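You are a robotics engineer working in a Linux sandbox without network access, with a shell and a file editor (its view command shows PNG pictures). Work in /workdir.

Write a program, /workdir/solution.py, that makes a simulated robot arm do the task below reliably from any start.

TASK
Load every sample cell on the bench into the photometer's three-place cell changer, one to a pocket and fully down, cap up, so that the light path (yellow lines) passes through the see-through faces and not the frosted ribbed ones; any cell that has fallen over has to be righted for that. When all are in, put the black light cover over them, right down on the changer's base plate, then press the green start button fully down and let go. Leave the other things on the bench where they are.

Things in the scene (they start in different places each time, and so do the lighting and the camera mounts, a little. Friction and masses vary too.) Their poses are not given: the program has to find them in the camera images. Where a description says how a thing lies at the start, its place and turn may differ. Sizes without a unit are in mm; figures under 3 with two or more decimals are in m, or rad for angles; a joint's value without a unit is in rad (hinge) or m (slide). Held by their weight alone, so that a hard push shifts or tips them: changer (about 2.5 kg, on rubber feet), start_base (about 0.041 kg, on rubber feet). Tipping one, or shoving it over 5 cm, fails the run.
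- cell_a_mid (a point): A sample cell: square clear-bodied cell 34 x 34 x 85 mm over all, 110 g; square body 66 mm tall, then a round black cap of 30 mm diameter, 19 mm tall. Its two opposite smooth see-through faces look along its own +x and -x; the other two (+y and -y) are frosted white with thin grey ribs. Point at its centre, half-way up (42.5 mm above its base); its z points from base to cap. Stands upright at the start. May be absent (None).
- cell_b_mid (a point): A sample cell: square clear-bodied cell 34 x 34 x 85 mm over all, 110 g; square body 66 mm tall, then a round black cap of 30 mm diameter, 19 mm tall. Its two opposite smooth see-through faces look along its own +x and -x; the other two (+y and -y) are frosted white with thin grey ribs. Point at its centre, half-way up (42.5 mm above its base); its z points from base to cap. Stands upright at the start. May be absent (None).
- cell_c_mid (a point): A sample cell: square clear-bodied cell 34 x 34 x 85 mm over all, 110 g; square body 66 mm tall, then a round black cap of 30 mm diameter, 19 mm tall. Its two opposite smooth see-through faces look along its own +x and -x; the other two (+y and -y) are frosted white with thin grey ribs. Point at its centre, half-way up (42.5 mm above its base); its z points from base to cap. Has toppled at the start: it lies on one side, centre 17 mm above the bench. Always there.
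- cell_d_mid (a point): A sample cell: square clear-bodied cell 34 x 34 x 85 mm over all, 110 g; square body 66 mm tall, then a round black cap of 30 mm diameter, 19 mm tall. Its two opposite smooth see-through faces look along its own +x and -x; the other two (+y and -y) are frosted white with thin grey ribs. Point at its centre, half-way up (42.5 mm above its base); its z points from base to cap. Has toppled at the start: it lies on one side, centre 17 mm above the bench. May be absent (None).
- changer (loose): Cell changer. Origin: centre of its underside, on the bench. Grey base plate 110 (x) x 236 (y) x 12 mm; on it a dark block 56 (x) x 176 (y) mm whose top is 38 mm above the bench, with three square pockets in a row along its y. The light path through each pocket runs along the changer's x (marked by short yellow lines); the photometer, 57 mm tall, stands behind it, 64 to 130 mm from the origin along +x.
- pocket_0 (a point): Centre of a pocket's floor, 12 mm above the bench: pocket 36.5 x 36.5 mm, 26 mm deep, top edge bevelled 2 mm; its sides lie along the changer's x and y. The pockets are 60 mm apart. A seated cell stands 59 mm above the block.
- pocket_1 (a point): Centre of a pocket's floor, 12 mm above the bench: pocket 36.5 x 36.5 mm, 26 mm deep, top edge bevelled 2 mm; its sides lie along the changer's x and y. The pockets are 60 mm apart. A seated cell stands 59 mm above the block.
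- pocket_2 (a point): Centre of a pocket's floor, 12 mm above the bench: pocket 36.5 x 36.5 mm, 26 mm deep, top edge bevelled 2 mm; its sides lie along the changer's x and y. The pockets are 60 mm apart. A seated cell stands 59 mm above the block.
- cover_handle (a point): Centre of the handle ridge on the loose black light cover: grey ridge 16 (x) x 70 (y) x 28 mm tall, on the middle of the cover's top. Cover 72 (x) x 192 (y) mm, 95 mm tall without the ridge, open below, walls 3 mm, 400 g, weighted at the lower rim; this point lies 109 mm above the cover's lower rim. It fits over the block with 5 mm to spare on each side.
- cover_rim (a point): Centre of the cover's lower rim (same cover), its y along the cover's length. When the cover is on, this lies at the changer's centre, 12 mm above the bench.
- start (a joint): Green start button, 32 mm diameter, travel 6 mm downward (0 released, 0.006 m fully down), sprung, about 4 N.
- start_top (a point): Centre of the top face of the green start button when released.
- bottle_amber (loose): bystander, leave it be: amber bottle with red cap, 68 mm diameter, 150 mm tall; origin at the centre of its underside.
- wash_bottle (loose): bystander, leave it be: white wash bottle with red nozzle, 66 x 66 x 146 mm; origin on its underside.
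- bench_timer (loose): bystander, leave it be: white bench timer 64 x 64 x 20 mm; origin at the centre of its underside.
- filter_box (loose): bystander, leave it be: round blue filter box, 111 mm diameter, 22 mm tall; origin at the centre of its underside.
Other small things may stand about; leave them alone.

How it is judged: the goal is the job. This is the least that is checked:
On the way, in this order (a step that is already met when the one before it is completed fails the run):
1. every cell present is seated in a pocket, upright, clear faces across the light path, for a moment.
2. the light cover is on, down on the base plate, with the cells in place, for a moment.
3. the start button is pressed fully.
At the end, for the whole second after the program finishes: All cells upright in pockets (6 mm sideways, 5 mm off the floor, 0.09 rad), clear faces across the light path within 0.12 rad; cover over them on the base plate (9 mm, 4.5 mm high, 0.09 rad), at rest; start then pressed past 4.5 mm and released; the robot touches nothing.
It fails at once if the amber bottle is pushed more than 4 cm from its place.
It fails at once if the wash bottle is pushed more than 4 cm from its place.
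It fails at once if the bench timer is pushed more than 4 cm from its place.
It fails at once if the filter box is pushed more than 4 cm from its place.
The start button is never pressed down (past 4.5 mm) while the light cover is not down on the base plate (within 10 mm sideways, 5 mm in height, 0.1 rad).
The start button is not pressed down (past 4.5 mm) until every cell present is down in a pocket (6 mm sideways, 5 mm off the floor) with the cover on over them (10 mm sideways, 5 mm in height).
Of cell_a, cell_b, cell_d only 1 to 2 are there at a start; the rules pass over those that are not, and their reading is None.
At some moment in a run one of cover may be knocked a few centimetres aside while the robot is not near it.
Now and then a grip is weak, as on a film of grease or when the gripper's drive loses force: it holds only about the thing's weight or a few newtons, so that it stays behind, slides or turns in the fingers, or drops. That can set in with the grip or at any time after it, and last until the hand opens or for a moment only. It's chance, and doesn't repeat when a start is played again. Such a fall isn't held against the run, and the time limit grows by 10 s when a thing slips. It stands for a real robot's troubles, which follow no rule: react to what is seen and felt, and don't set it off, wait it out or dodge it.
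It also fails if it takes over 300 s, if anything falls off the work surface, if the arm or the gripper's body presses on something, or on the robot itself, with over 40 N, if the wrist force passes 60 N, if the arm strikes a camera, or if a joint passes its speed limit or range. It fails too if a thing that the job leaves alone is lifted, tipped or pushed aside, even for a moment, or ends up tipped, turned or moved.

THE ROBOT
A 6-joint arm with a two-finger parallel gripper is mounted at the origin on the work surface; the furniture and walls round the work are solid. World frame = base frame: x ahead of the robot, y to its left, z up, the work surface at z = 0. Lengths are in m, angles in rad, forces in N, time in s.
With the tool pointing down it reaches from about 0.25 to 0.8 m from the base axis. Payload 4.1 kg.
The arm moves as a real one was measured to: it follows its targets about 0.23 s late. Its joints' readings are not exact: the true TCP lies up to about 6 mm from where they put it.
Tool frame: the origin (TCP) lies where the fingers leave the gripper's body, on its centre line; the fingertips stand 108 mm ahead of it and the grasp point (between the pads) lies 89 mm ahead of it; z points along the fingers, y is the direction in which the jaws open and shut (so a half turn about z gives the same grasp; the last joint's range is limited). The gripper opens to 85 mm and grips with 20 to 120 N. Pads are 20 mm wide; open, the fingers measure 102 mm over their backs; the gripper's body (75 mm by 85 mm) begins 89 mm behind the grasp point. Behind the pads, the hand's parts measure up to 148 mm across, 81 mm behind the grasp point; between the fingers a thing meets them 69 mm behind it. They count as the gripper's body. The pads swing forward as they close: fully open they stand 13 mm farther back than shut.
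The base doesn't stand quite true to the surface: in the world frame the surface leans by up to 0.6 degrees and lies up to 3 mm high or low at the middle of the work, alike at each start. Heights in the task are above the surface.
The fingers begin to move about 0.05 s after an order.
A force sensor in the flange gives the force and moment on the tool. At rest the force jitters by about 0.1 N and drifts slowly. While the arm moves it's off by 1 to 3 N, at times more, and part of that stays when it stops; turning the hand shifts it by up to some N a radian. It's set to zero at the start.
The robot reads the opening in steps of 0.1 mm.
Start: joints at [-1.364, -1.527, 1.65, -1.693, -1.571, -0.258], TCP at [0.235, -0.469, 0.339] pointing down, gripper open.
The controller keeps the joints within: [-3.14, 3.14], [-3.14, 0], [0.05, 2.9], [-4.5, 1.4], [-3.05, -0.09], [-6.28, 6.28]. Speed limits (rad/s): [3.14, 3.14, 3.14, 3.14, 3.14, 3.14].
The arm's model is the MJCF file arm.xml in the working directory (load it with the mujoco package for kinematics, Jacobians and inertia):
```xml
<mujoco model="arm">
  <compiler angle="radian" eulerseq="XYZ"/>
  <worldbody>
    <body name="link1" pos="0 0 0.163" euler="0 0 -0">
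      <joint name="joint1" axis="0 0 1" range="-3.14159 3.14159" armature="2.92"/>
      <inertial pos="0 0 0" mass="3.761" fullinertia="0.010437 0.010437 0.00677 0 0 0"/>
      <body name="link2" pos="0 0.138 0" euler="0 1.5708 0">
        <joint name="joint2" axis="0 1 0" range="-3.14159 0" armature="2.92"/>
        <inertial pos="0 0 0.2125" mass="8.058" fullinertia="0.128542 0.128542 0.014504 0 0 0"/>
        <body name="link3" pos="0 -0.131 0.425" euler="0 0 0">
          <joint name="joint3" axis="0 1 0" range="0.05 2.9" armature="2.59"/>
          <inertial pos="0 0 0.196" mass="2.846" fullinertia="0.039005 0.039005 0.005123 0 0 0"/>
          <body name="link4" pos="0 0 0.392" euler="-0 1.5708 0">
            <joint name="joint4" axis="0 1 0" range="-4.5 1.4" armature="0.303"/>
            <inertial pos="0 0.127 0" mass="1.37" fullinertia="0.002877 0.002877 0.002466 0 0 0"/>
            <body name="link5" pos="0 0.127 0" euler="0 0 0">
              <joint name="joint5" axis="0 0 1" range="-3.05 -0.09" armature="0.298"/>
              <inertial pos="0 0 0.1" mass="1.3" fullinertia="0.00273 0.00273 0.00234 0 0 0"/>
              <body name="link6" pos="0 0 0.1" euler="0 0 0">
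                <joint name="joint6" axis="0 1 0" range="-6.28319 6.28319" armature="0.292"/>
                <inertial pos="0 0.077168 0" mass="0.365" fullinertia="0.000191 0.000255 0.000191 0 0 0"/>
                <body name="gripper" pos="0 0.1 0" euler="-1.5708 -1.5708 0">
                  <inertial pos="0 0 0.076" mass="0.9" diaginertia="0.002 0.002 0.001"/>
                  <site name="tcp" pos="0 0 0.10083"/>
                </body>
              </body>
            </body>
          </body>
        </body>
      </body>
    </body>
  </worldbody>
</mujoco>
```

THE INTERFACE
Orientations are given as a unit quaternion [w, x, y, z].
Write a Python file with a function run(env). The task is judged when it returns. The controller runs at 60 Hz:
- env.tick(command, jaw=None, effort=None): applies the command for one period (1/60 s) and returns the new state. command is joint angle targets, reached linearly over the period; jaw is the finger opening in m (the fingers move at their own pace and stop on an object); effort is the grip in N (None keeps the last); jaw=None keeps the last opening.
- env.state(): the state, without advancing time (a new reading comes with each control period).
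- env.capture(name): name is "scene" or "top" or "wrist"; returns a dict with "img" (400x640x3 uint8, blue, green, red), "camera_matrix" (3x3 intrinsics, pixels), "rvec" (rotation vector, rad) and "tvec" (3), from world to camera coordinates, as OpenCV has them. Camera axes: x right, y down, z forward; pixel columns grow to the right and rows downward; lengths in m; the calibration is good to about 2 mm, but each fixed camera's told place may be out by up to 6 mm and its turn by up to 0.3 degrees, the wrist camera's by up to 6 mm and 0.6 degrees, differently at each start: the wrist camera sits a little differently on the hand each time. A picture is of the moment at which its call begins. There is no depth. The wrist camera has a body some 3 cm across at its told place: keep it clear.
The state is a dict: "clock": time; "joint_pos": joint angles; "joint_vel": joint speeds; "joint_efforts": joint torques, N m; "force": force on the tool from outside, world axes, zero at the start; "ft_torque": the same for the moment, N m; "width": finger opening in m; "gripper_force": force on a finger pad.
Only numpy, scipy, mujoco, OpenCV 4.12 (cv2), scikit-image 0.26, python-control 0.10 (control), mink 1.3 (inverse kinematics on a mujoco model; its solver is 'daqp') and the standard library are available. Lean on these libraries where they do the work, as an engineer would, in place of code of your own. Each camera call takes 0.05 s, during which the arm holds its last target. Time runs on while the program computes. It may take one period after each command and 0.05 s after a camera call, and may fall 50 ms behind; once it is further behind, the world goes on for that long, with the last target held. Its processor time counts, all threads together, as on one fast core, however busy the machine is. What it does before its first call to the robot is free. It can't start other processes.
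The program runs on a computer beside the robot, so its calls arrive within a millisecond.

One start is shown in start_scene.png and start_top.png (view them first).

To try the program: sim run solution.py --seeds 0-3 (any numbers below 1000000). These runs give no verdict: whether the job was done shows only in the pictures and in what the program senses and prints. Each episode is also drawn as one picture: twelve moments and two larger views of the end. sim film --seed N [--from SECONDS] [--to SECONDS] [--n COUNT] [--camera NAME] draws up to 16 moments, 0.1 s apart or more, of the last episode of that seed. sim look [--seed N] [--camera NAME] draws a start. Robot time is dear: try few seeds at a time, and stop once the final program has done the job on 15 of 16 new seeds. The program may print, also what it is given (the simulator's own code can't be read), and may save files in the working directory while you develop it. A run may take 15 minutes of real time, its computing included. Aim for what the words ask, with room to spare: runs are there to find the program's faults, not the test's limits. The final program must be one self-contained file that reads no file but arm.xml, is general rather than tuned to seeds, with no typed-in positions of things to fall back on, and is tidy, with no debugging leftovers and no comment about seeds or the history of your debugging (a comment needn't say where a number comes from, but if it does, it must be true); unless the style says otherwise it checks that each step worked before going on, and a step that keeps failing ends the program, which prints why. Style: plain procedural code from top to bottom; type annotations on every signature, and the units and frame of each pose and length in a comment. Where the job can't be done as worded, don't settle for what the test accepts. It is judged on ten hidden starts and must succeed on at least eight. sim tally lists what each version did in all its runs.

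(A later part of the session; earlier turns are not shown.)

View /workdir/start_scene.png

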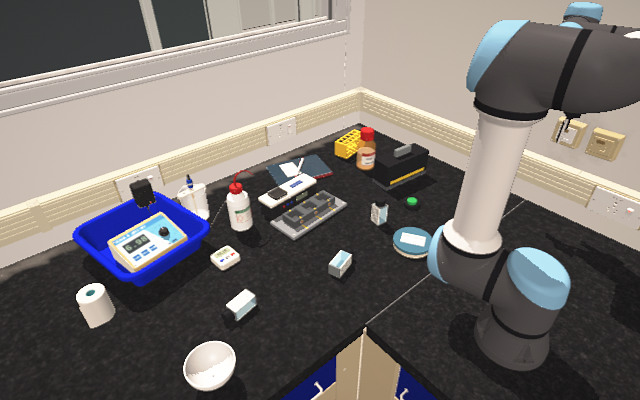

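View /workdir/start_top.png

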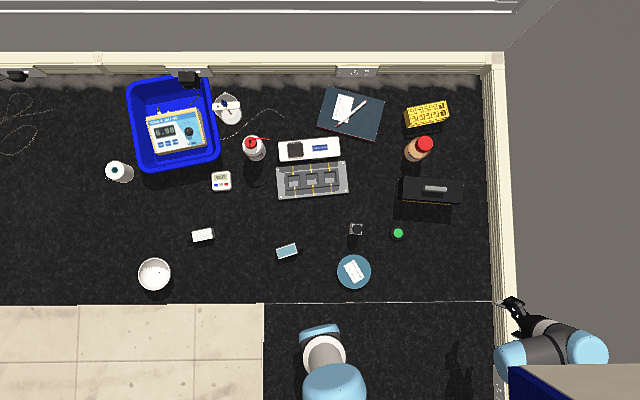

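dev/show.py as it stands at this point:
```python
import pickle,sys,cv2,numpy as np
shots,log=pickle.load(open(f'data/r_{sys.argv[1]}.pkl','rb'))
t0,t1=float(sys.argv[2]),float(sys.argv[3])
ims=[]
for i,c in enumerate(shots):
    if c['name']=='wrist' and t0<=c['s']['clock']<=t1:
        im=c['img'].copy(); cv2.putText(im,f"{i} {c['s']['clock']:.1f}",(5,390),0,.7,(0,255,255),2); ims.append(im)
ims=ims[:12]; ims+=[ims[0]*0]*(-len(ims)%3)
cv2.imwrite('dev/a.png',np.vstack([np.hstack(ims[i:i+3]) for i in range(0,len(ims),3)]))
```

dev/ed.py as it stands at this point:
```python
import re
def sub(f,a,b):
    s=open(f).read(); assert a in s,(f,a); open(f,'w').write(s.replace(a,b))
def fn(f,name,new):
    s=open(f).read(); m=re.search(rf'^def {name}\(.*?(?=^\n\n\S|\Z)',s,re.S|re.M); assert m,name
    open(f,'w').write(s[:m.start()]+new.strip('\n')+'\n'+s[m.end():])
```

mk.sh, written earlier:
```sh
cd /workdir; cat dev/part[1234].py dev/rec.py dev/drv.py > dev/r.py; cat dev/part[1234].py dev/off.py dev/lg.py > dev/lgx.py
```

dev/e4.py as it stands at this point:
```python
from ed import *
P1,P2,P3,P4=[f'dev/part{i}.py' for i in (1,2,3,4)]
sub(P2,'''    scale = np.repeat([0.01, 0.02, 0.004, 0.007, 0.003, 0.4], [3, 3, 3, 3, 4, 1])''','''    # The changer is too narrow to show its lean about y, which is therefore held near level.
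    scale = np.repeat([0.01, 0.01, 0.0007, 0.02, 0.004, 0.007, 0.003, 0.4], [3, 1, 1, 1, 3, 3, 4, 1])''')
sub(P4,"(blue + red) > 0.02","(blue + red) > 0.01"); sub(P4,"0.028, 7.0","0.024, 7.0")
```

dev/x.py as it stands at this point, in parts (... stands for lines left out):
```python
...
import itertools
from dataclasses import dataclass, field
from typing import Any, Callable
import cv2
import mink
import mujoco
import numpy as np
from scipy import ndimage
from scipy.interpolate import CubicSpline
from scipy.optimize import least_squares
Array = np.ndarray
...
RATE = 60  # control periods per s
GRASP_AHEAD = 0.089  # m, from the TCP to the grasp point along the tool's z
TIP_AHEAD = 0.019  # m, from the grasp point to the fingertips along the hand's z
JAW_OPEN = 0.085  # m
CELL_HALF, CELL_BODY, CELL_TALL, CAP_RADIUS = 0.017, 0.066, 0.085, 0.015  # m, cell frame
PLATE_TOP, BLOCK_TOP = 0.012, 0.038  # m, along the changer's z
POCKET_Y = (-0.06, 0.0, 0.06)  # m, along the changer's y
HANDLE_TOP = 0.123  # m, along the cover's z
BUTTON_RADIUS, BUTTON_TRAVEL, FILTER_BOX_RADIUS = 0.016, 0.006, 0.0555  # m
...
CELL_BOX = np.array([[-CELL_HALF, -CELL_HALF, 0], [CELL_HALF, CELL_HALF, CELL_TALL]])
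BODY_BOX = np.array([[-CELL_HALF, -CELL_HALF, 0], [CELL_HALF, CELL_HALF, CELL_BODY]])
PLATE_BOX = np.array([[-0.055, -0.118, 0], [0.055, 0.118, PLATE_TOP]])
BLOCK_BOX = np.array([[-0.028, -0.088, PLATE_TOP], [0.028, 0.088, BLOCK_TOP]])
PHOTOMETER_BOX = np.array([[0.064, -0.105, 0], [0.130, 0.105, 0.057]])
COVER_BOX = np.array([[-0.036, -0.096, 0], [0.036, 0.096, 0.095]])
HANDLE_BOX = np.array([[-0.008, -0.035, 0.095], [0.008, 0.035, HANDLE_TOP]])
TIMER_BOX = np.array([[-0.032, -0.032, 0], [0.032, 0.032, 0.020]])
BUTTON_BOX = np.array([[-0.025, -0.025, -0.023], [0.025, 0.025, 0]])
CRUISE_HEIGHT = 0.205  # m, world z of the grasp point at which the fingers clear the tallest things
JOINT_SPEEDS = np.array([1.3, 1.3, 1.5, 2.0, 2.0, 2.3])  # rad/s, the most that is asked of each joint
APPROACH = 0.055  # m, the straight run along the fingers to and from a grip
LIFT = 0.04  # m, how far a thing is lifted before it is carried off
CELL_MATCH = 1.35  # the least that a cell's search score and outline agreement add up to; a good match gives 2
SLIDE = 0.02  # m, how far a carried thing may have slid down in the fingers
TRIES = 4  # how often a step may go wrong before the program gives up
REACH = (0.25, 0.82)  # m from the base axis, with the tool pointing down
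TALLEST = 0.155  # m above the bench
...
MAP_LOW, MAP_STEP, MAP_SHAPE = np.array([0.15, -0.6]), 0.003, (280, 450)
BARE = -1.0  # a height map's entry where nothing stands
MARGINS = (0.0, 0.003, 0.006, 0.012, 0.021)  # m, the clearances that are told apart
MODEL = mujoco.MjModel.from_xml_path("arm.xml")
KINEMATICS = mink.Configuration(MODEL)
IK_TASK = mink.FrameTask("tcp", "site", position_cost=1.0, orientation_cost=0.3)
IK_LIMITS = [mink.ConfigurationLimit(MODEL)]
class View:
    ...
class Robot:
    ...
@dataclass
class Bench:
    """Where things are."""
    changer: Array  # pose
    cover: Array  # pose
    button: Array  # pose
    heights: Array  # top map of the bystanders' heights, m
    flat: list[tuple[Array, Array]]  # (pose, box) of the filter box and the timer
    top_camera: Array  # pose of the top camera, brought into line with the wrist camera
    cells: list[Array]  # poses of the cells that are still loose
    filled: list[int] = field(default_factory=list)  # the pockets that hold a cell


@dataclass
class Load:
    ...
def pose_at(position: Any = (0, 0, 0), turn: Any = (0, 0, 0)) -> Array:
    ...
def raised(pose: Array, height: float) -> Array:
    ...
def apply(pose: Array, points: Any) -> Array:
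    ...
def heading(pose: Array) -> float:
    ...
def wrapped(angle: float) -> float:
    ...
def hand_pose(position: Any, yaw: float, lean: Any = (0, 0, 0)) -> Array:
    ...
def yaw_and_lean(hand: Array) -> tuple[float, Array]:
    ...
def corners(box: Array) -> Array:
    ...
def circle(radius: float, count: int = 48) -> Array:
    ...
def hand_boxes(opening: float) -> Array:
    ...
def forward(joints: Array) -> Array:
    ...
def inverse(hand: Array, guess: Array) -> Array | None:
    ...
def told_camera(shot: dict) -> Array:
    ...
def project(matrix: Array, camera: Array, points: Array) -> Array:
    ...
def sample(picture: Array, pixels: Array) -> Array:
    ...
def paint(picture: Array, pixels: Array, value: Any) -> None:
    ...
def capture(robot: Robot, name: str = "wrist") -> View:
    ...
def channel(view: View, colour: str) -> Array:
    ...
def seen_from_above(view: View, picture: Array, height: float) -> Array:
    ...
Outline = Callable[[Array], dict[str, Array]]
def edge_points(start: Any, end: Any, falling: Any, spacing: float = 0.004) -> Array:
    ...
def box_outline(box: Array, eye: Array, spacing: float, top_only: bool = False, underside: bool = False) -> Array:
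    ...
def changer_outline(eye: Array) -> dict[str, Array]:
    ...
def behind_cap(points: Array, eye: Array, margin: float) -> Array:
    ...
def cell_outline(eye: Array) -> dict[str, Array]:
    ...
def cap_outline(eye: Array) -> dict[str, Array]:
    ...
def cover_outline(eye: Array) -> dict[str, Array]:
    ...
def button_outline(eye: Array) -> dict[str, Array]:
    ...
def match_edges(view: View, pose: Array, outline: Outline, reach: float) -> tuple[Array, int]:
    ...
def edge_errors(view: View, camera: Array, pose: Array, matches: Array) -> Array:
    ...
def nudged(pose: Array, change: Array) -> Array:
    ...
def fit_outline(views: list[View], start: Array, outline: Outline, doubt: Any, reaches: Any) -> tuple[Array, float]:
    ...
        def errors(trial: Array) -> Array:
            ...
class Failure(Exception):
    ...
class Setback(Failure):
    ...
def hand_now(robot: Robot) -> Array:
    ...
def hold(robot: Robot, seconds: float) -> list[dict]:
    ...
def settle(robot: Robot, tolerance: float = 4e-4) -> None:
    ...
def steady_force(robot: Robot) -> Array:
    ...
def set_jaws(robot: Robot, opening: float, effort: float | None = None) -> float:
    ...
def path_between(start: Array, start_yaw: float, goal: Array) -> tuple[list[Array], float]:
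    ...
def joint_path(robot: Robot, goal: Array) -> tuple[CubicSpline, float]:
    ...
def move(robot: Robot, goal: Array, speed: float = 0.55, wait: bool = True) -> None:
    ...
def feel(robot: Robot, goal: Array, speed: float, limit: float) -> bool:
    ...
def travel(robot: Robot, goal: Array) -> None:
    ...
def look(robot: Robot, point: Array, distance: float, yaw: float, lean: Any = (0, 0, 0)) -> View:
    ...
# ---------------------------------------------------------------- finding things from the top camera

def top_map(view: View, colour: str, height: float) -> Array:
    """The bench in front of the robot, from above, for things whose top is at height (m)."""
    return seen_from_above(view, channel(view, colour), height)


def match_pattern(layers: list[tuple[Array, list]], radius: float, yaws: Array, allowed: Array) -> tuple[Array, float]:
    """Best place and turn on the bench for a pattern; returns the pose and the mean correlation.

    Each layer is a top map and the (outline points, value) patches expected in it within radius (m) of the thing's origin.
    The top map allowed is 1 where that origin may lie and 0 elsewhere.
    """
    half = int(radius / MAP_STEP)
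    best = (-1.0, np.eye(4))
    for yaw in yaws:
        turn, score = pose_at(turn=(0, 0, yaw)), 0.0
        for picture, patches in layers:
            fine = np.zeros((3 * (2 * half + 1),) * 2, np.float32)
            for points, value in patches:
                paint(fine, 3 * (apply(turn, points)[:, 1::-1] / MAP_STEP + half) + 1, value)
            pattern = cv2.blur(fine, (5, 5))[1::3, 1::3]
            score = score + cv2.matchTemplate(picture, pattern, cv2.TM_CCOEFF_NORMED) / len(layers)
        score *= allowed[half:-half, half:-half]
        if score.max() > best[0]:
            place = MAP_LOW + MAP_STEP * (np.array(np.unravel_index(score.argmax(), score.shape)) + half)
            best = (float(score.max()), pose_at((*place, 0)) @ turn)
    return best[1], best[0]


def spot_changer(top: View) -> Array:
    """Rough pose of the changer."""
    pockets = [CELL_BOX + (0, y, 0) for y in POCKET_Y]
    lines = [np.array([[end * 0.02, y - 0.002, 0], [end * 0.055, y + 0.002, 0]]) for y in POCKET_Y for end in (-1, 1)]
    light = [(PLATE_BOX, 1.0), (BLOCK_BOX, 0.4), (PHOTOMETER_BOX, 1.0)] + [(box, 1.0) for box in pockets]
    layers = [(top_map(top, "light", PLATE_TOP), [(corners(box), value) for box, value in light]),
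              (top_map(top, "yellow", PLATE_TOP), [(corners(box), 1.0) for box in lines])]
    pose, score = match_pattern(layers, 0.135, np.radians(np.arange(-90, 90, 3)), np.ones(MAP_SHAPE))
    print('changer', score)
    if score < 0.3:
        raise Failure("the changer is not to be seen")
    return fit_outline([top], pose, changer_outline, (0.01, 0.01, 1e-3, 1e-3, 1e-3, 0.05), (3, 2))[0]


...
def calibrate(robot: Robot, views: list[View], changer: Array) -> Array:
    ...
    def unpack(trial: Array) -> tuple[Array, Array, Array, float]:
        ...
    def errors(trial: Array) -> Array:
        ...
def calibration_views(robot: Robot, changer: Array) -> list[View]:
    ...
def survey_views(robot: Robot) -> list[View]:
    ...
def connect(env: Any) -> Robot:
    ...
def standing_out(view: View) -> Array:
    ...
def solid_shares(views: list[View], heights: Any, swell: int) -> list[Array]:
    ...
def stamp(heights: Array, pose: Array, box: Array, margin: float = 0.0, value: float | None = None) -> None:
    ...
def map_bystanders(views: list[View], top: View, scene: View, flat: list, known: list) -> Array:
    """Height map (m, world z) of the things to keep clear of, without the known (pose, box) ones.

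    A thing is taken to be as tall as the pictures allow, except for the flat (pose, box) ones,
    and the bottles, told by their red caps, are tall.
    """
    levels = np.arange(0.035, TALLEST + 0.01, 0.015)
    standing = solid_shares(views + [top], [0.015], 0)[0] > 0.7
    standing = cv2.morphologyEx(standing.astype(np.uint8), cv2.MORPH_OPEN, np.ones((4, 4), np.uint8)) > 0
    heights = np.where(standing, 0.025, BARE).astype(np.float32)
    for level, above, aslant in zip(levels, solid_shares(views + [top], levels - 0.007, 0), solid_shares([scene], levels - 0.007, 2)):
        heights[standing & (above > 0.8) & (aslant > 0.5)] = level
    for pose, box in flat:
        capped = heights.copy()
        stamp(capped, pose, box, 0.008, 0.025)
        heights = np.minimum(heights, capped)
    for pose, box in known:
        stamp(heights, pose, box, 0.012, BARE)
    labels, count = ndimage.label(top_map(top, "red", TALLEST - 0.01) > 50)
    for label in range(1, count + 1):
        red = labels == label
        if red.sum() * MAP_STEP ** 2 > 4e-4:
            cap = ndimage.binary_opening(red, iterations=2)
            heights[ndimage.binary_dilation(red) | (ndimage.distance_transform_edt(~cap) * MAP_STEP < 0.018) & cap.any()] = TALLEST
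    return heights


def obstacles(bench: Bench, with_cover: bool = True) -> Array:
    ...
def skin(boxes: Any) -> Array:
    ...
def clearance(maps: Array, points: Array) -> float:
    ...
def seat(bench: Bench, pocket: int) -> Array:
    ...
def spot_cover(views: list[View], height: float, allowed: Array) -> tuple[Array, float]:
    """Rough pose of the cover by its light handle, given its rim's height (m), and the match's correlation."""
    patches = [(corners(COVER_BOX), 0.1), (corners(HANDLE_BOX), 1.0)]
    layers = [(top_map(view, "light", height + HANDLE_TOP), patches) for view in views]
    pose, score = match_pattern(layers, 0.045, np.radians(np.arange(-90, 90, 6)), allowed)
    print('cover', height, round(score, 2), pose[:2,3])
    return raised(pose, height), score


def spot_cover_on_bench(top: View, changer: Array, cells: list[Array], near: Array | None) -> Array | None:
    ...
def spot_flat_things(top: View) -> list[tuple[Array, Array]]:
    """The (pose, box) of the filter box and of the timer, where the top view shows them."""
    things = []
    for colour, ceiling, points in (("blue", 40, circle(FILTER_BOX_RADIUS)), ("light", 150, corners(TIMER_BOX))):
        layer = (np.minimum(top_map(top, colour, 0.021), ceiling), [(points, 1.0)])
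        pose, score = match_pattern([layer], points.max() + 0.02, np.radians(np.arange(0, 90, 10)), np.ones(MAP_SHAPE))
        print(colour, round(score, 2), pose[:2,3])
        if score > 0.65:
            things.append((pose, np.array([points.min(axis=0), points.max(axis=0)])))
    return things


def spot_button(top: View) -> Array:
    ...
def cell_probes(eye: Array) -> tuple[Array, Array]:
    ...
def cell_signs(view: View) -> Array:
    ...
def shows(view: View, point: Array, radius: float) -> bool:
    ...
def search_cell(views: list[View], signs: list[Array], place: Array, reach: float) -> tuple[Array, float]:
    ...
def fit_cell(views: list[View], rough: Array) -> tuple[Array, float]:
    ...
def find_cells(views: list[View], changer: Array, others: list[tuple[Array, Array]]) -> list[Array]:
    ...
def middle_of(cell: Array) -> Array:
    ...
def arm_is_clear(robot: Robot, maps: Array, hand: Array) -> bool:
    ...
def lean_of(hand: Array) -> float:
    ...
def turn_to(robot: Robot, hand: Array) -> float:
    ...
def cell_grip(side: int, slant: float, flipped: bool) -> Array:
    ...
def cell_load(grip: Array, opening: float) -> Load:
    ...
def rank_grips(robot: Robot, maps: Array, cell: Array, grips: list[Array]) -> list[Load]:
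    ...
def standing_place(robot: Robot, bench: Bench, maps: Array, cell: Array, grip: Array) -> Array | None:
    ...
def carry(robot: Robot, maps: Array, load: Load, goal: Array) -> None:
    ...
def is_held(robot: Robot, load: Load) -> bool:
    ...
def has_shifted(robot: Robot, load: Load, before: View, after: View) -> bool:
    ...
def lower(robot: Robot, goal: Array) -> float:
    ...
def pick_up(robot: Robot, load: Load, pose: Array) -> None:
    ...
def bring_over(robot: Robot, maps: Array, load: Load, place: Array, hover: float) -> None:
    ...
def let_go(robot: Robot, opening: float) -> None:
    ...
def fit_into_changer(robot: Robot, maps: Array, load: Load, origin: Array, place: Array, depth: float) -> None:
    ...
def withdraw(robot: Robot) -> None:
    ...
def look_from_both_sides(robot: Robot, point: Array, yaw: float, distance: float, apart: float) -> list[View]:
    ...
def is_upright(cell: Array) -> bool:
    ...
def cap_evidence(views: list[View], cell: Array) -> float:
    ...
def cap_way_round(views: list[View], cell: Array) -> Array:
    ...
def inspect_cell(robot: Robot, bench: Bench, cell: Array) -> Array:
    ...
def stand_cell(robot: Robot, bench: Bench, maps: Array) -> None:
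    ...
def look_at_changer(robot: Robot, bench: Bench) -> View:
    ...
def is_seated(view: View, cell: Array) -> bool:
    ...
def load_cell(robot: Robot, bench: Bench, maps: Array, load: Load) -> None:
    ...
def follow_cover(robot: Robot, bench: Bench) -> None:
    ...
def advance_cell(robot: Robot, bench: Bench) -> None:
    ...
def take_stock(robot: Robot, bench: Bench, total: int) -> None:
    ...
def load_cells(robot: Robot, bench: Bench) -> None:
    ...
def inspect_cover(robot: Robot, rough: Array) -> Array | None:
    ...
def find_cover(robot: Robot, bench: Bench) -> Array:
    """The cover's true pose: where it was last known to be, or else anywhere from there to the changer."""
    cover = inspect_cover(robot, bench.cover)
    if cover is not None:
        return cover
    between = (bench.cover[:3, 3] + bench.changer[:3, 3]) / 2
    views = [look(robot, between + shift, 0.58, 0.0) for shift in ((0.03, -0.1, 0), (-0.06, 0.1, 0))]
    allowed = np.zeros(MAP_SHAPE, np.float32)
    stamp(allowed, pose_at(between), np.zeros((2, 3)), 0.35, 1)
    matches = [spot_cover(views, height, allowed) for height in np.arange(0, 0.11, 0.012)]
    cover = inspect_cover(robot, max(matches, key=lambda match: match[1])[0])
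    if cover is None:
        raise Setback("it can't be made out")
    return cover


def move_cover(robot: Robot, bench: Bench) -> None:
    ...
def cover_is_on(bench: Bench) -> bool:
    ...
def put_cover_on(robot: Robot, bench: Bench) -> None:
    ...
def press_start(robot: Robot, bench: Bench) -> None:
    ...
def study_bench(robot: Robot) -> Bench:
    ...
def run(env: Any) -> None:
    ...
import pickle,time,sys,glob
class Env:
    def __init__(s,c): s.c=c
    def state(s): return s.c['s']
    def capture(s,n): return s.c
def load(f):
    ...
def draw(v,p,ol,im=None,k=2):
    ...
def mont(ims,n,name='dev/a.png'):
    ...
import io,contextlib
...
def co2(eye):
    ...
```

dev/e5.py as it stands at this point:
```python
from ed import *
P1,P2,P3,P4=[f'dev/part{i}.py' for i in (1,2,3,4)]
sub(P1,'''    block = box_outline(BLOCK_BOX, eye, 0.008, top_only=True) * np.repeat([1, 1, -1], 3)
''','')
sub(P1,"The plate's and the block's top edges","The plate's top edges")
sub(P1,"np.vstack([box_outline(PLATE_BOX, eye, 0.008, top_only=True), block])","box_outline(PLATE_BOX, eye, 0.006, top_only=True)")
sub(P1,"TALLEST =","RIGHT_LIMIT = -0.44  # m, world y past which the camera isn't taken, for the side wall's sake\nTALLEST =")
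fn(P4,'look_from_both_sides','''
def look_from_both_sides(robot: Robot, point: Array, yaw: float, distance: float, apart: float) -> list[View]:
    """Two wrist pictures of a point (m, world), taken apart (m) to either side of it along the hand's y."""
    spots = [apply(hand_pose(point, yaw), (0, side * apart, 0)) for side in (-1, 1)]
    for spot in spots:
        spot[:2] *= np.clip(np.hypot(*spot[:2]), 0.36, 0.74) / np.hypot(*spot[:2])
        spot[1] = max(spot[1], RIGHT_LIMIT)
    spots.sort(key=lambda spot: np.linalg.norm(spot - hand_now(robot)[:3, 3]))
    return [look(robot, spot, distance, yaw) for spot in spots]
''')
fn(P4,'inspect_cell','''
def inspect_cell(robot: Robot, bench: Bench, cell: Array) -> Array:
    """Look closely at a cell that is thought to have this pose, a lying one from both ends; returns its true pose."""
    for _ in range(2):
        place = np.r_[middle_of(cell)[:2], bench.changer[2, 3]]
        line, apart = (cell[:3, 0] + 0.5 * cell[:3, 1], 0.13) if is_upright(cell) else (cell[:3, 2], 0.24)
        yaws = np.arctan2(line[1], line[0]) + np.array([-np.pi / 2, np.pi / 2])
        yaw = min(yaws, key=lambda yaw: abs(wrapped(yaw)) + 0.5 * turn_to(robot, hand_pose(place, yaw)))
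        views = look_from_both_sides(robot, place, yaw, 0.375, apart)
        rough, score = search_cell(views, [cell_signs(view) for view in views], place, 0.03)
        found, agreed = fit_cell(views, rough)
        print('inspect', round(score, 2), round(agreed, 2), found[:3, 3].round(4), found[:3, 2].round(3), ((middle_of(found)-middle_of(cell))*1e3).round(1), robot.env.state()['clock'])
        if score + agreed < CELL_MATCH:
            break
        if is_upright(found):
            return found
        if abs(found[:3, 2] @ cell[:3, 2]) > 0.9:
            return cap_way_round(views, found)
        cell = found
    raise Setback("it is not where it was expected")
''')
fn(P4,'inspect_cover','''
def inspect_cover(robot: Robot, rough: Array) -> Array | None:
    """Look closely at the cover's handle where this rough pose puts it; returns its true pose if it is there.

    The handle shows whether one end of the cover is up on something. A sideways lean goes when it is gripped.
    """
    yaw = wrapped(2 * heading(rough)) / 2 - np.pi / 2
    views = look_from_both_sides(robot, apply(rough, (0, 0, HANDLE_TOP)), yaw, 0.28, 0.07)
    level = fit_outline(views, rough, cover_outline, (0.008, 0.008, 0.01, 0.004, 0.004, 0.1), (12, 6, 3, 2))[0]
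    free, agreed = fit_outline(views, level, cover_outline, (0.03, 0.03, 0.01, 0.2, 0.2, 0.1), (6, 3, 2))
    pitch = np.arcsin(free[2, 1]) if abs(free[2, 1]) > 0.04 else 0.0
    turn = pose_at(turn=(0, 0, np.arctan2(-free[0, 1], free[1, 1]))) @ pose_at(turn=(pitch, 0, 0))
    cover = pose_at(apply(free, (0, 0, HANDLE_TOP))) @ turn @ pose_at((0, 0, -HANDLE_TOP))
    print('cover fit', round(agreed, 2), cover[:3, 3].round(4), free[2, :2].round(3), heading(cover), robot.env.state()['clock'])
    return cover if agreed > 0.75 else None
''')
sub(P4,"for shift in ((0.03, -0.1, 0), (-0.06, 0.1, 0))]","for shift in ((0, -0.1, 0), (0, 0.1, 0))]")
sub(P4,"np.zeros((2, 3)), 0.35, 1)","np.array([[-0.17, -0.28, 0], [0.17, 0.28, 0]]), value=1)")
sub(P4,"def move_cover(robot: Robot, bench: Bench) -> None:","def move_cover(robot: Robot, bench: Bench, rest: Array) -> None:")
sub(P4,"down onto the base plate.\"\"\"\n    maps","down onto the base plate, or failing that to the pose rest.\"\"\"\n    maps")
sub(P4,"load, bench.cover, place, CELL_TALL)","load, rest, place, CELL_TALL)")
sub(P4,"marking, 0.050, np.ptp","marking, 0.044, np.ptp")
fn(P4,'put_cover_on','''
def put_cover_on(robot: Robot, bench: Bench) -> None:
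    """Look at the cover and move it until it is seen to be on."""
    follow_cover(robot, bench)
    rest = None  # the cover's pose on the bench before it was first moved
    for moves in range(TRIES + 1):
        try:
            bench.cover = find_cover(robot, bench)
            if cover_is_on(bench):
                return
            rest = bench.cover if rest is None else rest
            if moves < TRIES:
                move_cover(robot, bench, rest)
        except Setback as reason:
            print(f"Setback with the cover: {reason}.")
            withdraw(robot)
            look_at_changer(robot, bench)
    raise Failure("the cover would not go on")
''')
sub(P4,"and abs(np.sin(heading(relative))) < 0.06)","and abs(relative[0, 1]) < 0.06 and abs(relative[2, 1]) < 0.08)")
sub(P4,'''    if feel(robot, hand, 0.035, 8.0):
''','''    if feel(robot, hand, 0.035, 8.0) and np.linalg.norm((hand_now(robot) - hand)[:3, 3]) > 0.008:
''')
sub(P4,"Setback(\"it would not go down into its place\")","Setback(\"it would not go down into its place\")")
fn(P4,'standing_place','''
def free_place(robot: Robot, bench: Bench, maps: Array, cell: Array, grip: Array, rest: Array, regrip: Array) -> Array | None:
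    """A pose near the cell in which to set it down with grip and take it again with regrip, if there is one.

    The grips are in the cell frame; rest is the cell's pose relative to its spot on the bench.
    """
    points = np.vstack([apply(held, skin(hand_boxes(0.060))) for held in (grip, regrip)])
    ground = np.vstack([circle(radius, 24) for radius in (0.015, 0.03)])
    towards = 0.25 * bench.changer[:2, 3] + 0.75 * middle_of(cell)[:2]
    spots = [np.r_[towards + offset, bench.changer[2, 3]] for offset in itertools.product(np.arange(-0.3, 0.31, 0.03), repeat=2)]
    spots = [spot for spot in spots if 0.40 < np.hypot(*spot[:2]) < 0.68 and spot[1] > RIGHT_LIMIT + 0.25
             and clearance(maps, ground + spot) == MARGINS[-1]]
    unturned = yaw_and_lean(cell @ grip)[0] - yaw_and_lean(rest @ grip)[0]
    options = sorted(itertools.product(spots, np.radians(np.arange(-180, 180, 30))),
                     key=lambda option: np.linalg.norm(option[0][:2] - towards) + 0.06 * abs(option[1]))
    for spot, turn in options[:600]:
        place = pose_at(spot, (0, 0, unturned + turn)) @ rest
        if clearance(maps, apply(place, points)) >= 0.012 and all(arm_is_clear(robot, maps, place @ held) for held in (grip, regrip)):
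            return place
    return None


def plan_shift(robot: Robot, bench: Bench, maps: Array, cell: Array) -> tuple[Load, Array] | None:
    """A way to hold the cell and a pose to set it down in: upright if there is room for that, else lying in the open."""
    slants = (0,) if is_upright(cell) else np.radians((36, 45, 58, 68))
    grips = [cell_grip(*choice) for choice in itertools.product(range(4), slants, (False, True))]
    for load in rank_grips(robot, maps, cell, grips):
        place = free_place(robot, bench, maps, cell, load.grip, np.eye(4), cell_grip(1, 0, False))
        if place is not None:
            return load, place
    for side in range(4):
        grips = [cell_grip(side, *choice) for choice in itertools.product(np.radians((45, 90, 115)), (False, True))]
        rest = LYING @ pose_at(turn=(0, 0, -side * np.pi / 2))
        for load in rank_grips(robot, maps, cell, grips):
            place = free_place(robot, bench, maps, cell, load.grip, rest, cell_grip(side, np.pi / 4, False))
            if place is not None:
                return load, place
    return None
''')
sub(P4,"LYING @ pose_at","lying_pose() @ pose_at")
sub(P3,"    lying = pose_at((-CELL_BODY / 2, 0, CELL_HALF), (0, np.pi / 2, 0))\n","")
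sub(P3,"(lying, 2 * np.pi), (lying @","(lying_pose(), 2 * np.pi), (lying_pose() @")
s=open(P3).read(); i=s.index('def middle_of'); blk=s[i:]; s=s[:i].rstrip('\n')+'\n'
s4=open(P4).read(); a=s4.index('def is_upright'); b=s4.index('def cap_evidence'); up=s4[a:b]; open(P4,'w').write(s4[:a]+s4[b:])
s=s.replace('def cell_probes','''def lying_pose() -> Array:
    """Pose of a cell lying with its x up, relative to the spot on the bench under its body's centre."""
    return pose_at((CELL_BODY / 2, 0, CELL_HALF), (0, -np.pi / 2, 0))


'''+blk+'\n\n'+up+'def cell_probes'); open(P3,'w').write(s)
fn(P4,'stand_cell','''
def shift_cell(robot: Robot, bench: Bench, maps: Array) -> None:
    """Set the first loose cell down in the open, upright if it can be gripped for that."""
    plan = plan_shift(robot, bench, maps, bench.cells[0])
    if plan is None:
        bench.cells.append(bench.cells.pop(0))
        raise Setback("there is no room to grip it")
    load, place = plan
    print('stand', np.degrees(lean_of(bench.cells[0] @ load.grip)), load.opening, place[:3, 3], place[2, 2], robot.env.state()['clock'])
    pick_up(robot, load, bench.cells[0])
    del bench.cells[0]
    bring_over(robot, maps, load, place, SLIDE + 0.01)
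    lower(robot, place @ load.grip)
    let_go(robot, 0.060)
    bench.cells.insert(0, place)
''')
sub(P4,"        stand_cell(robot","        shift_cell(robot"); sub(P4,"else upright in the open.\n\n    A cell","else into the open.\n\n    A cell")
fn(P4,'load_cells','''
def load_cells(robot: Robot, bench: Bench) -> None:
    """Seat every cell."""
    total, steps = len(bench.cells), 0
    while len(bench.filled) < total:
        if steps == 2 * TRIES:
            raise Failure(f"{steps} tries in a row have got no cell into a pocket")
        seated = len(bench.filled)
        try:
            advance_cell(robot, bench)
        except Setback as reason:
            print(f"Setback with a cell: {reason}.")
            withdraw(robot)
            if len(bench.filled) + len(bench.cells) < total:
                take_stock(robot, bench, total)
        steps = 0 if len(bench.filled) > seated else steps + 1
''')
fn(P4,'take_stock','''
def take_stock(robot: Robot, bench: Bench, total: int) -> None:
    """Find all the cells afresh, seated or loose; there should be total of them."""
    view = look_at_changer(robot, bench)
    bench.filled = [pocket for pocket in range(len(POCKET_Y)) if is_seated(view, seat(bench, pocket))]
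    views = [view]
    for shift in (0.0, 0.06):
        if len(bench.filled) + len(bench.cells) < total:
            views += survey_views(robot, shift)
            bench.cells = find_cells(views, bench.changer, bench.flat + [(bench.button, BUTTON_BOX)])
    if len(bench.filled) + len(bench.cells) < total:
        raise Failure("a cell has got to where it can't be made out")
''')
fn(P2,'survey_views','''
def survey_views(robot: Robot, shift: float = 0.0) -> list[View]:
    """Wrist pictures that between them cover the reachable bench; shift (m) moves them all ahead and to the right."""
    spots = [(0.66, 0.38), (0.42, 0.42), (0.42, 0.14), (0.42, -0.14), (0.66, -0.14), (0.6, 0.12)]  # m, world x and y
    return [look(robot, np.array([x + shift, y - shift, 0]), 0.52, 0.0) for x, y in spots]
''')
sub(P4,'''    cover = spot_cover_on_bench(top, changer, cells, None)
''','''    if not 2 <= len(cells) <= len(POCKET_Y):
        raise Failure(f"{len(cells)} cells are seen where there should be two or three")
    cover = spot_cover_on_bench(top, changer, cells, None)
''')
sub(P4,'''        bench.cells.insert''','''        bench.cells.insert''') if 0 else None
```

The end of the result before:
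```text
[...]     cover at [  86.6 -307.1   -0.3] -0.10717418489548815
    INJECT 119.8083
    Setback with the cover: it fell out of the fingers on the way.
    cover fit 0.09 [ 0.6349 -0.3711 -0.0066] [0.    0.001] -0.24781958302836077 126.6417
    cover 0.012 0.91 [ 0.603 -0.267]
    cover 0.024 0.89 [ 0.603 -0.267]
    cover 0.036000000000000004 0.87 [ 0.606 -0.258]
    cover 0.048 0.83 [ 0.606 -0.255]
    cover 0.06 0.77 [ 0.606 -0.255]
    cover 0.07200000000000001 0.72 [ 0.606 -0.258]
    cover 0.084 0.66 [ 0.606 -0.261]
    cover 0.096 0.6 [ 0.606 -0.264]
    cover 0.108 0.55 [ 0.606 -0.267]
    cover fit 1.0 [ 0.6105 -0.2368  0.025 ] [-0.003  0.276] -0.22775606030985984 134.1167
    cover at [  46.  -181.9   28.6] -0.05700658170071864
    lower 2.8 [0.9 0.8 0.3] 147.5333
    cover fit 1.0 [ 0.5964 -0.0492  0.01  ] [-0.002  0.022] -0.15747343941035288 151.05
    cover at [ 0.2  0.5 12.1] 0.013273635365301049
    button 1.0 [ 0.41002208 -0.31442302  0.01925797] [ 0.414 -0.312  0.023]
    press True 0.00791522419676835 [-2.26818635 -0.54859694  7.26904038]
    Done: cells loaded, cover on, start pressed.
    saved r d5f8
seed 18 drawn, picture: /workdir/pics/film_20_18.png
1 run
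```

```bash
cd /workdir; python dev/show.py 32b4 113 124; python dev/lgx.py 32b4 110.5 114.5 12
```

View /workdir/dev/a.png

```text
110.51 [608.6 -90.  250.3] [ 586.8 -146.8  249.9] [ 1.1  0.2 -5.6] [ 0.02 -0.01 -0.02] 12.7 59.9
110.71 [624.6 -50.3 250.3] [606.8 -96.5 249.9] [ 1.4  0.8 -4.3] [ 0.09  0.   -0.01] 12.7 59.9
110.91 [633.9 -27.3 250.3] [622.7 -56.7 250.2] [0.9 0.2 0.4] [0.07 0.01 0.  ] 20.6 0.0
111.11 [635.7 -22.8 248.6] [632.  -32.5 250.3] [1.3 0.9 1.1] [ 0.07  0.02 -0.02] 20.6 0.0
111.31 [635.7 -22.8 235.8] [635.  -24.6 246.7] [1.4 0.1 0.9] [ 0.03  0.06 -0.01] 2.3 0.0
111.51 [635.7 -22.8 235.3] [635.6 -23.1 238.4] [1.4 0.3 0.5] [-0.    0.06 -0.02] 0.0 0.0
111.71 [635.7 -22.8 235.3] [635.7 -22.8 235.9] [1.  0.1 0.4] [-0.01  0.06 -0.02] 0.0 0.0
111.91 [635.7 -22.8 235.3] [635.7 -22.8 235.4] [0.9 0.2 0.4] [-0.01  0.04 -0.02] 0.0 0.0
112.11 [635.7 -22.8 235.3] [635.7 -22.8 235.3] [0.8 0.2 0.3] [-0.01  0.05 -0.02] 25.9 0.0
112.31 [635.7 -22.8 235.3] [635.7 -22.7 235.3] [0.9 0.2 0.3] [-0.01  0.03 -0.02] 49.9 0.0
112.51 [635.7 -22.8 245.1] [635.7 -22.8 235.4] [ 0.9  0.2 -0.1] [-0.02  0.04 -0.02] 50.0 0.0
112.71 [635.7 -23.2 289.9] [635.8 -22.9 251.3] [ 0.9 -0.5 -0.9] [-0.02  0.04 -0.03] 50.0 0.0
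112.91 [635.7 -23.2 290.3] [636.2 -23.2 280.6] [ 0.7  0.5 -0. ] [-0.03  0.04 -0.03] 50.0 0.0
113.11 [618.5  -8.5 289. ] [635.3 -22.7 288.4] [ 1.7 -0.7  0.7] [-0.1  -0.07  0.  ] 50.0 0.0
113.31 [563.8  38.3 284.8] [614.   -4.2 288.4] [ 2.3 -1.2 -0.1] [-0.12 -0.06 -0.02] 50.0 0.0
113.51 [550.5  49.8 283.8] [572.6  32.1 286.3] [-0.6  2.2 -0.5] [ 0.12  0.21 -0.02] 50.0 0.0
113.71 [550.5  49.8 283.8] [554.9  46.4 284.6] [1.2 0.9 0.5] [ 0.04  0.12 -0.03] 50.0 0.0
113.91 [550.5  49.8 283.8] [551.2  49.2 284. ] [ 1.4 -0.3  0.3] [ 0.01  0.08 -0.01] 50.0 0.0
114.11 [550.5  49.8 283.8] [550.6  49.7 283.8] [ 1.4 -0.1  0.4] [ 0.    0.08 -0.03] 50.0 0.0
114.36 [553.1  11.9 277.2] [550.8  46.3 283.3] [1.1 1.  0.5] [ 0.17  0.08 -0.02] 50.0 0.0
```

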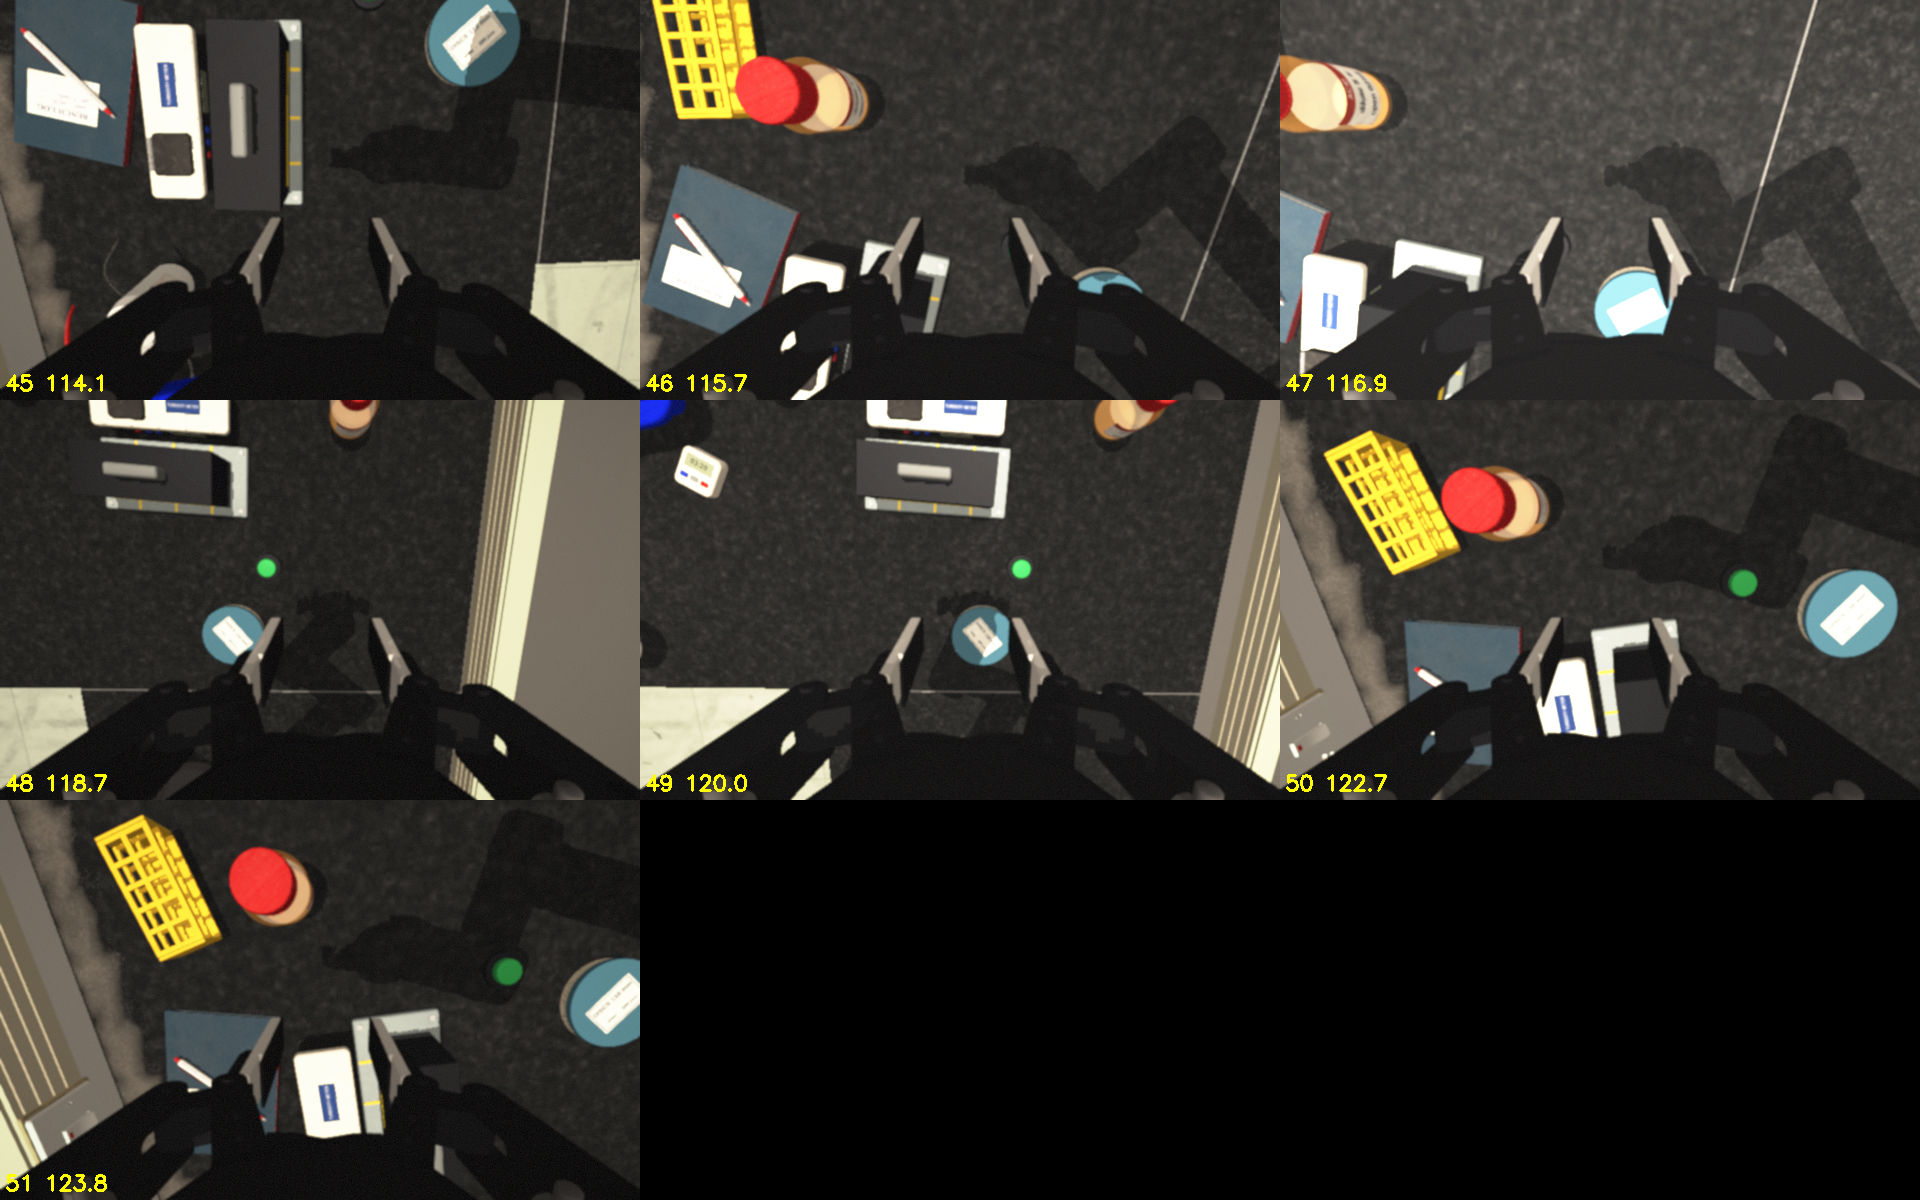

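```bash
cd /workdir; cat > dev/e6.py <<'E'
from ed import *
P1,P2,P3,P4=[f'dev/part{i}.py' for i in (1,2,3,4)]
fn(P2,'match_pattern','''
def correlate(picture: Array, pattern: Array, window: Array) -> Array:
    """Normalised correlation of the pattern with the picture about each entry, within the window (1 inside, 0 outside)."""
    weights = window / window.sum()
    pattern = pattern - np.sum(pattern * weights)
    variance = cv2.filter2D(picture ** 2, -1, weights) - cv2.filter2D(picture, -1, weights) ** 2
    # The added variance keeps featureless stretches from matching.
    return cv2.filter2D(picture, -1, pattern * weights) / np.sqrt((np.abs(variance) + 16) * np.sum(pattern ** 2 * weights))


def match_pattern(layers: list[tuple[Array, list]], window: Array, yaws: Array, allowed: Array) -> tuple[Array, float]:
    """Best place and turn on the bench for a pattern; returns the pose and the mean correlation.

    Each layer is a top map and the (outline points, value) patches expected in it, on a dark ground, within the
    box window; all in m in the thing's frame. The top map allowed is 1 where the thing may lie and 0 elsewhere.
    """
    half = int(np.hypot(*corners(window)[:, :2].T).max() / MAP_STEP) + 1

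    def draw(patches: list, turn: Array) -> Array:
        fine = np.zeros((3 * (2 * half + 1),) * 2, np.float32)
        for points, value in patches:
            paint(fine, 3 * (apply(turn, points)[:, 1::-1] / MAP_STEP + half) + 1, value)
        return cv2.blur(fine, (5, 5))[1::3, 1::3]

    best = (-1.0, np.eye(4))
    for yaw in yaws:
        turn = pose_at(turn=(0, 0, yaw))
        inside = draw([(corners(window), 1.0)], turn)
        score = allowed * np.mean([correlate(picture, draw(patches, turn), inside) for picture, patches in layers], axis=0)
        if score.max() > best[0]:
            place = MAP_LOW + MAP_STEP * np.array(np.unravel_index(score.argmax(), MAP_SHAPE))
            best = (float(score.max()), pose_at((*place, 0)) @ turn)
    return best[1], best[0]
''')
sub(P2,"match_pattern(layers, 0.135, np","match_pattern(layers, window, np")
sub(P2,"    pose, score = match_pattern(layers, window","    window = np.array([[-0.075, -0.135, 0], [0.135, 0.135, 0]])  # m, changer frame\n    pose, score = match_pattern(layers, window")
sub(P3,"    patches = [(corners(COVER_BOX), 0.1), (corners(HANDLE_BOX), 1.0)]\n","")
sub(P3,"HANDLE_TOP), patches) for","HANDLE_TOP), [(corners(HANDLE_BOX), 1.0)]) for")
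sub(P3,"match_pattern(layers, 0.045,","match_pattern(layers, COVER_BOX * (0.7, 0.65, 1),")
sub(P3,"        pose, score = match_pattern([layer], points.max() + 0.02,","        box = np.array([points.min(axis=0), points.max(axis=0)])\n        pose, score = match_pattern([layer], box + [[-0.015], [0.015]],")
sub(P3,"(pose, np.array([points.min(axis=0), points.max(axis=0)]))","(pose, box)")
sub(P4,"if abs(free[2, 1]) > 0.04","if abs(free[2, 1]) > 0.05")
sub(P4,"np.arange(0, 0.11, 0.012)","np.arange(0, 0.11, 0.015)")
E
PYTHONPATH=dev python dev/e6.py; sh dev/mk.sh
cat > dev/t.py <<'E'
for f,ks in (('32b4',(48,49)),):
    robot,V,shots,log=load(f'data/r_{f}.pkl')
    t=time.time();r=spot_changer(V[1]);print(time.time()-t); ch=calibrate(robot,V[3:15],r)
    vs=[V[k] for k in ks]
    for v in vs: v.camera=forward(v.joints+robot.offsets)@robot.mount
    allowed=np.zeros(MAP_SHAPE,np.float32); stamp(allowed,pose_at((.57,-.17,0)),np.array([[-0.17, -0.28, 0], [0.17, 0.28, 0]]),value=1)
    t=time.time()
    for h in np.arange(0,.11,.015): spot_cover(vs,h,allowed)
    print(time.time()-t)
top=V[1]
for s in range(3,19):
    v=View(cv2.imread(f'data/look_top_{s}.png').astype(np.float32),top.matrix,top.camera,None,top.clear); c=spot_changer(v); spot_cover_on_bench(v,c,[],None); spot_flat_things(v)
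E
cat dev/part[1234].py dev/off.py dev/t.py > dev/x.py; python dev/x.py | paste -s -d'|' | sed 's/|changer/\nchanger/g'
```

```text
changer 0.7647825479507446|2.1167843341827393|cal 9 [  7.6  -5.7  -1.6   7.7  -0.   -1.3  -1.9   2.1   3.3   4.9  -2.  -10.3  -0.1  -0.2   1.3   1.6  -8.3] 0.172|cover 0.0 0.94 [ 0.633 -0.015]|cover 0.015 0.9 [ 0.633 -0.018]|cover 0.03 0.87 [ 0.63  -0.024]|cover 0.045 0.8 [ 0.627 -0.033]|cover 0.06 0.71 [ 0.624 -0.039]|cover 0.075 0.61 [ 0.624 -0.036]|cover 0.09 0.53 [ 0.672 -0.069]|cover 0.105 0.56 [ 0.585 -0.078]|13.266918897628784
changer 0.7321146726608276|cover 0.0 0.86 [ 0.441 -0.318]|blue 0.74 [0.381 0.018]|light 0.95 [0.582 0.363]
changer 0.8413910865783691|cover 0.0 0.89 [ 0.519 -0.213]|blue 0.73 [ 0.306 -0.009]|light 0.95 [0.585 0.414]
changer 0.7717687487602234|cover 0.0 0.84 [ 0.48  -0.219]|blue 0.75 [ 0.336 -0.102]|light 0.95 [0.615 0.375]
changer 0.8235750794410706|cover 0.0 0.87 [ 0.63  -0.219]|blue 0.74 [ 0.315 -0.102]|light 0.95 [0.624 0.345]
changer 0.8030250072479248|cover 0.0 0.85 [ 0.642 -0.258]|blue 0.74 [ 0.354 -0.045]|light 0.97 [0.633 0.438]
changer 0.7582731246948242|cover 0.0 0.9 [ 0.447 -0.291]|blue 0.74 [ 0.333 -0.09 ]|light 0.95 [0.576 0.363]
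changer 0.7893404364585876|cover 0.0 0.89 [ 0.432 -0.336]|blue 0.74 [ 0.321 -0.063]|light 0.95 [0.63  0.372]
changer 0.7142609357833862|cover 0.0 0.86 [ 0.465 -0.249]|blue 0.74 [ 0.366 -0.057]|light 0.95 [0.6   0.429]
changer 0.7443389892578125|cover 0.0 0.94 [ 0.591 -0.222]|blue 0.73 [ 0.297 -0.057]|light 0.96 [0.618 0.309]
changer 0.7889683246612549|cover 0.0 0.86 [ 0.528 -0.324]|blue 0.75 [ 0.309 -0.099]|light 0.94 [0.615 0.372]
changer 0.7878704071044922|cover 0.0 0.91 [ 0.45  -0.339]|blue 0.72 [ 0.366 -0.024]|light 0.95 [0.636 0.393]
changer 0.7969125509262085|cover 0.0 0.87 [ 0.489 -0.351]|blue 0.72 [ 0.306 -0.081]|light 0.95 [0.591 0.306]
changer 0.7957208752632141|cover 0.0 0.83 [ 0.567 -0.363]|blue 0.71 [ 0.318 -0.144]|light 0.96 [0.63  0.369]
changer 0.7426022291183472|cover 0.0 0.88 [ 0.54  -0.279]|blue 0.74 [ 0.318 -0.063]|light 0.95 [0.51  0.276]
changer 0.7651573419570923|cover 0.0 0.87 [ 0.54  -0.282]|blue 0.73 [ 0.357 -0.096]|light 0.96 [0.636 0.369]
changer 0.7515620589256287|cover 0.0 0.95 [ 0.549 -0.357]|blue 0.73 [ 0.309 -0.09 ]|light 0.95 [0.615 0.369]
```

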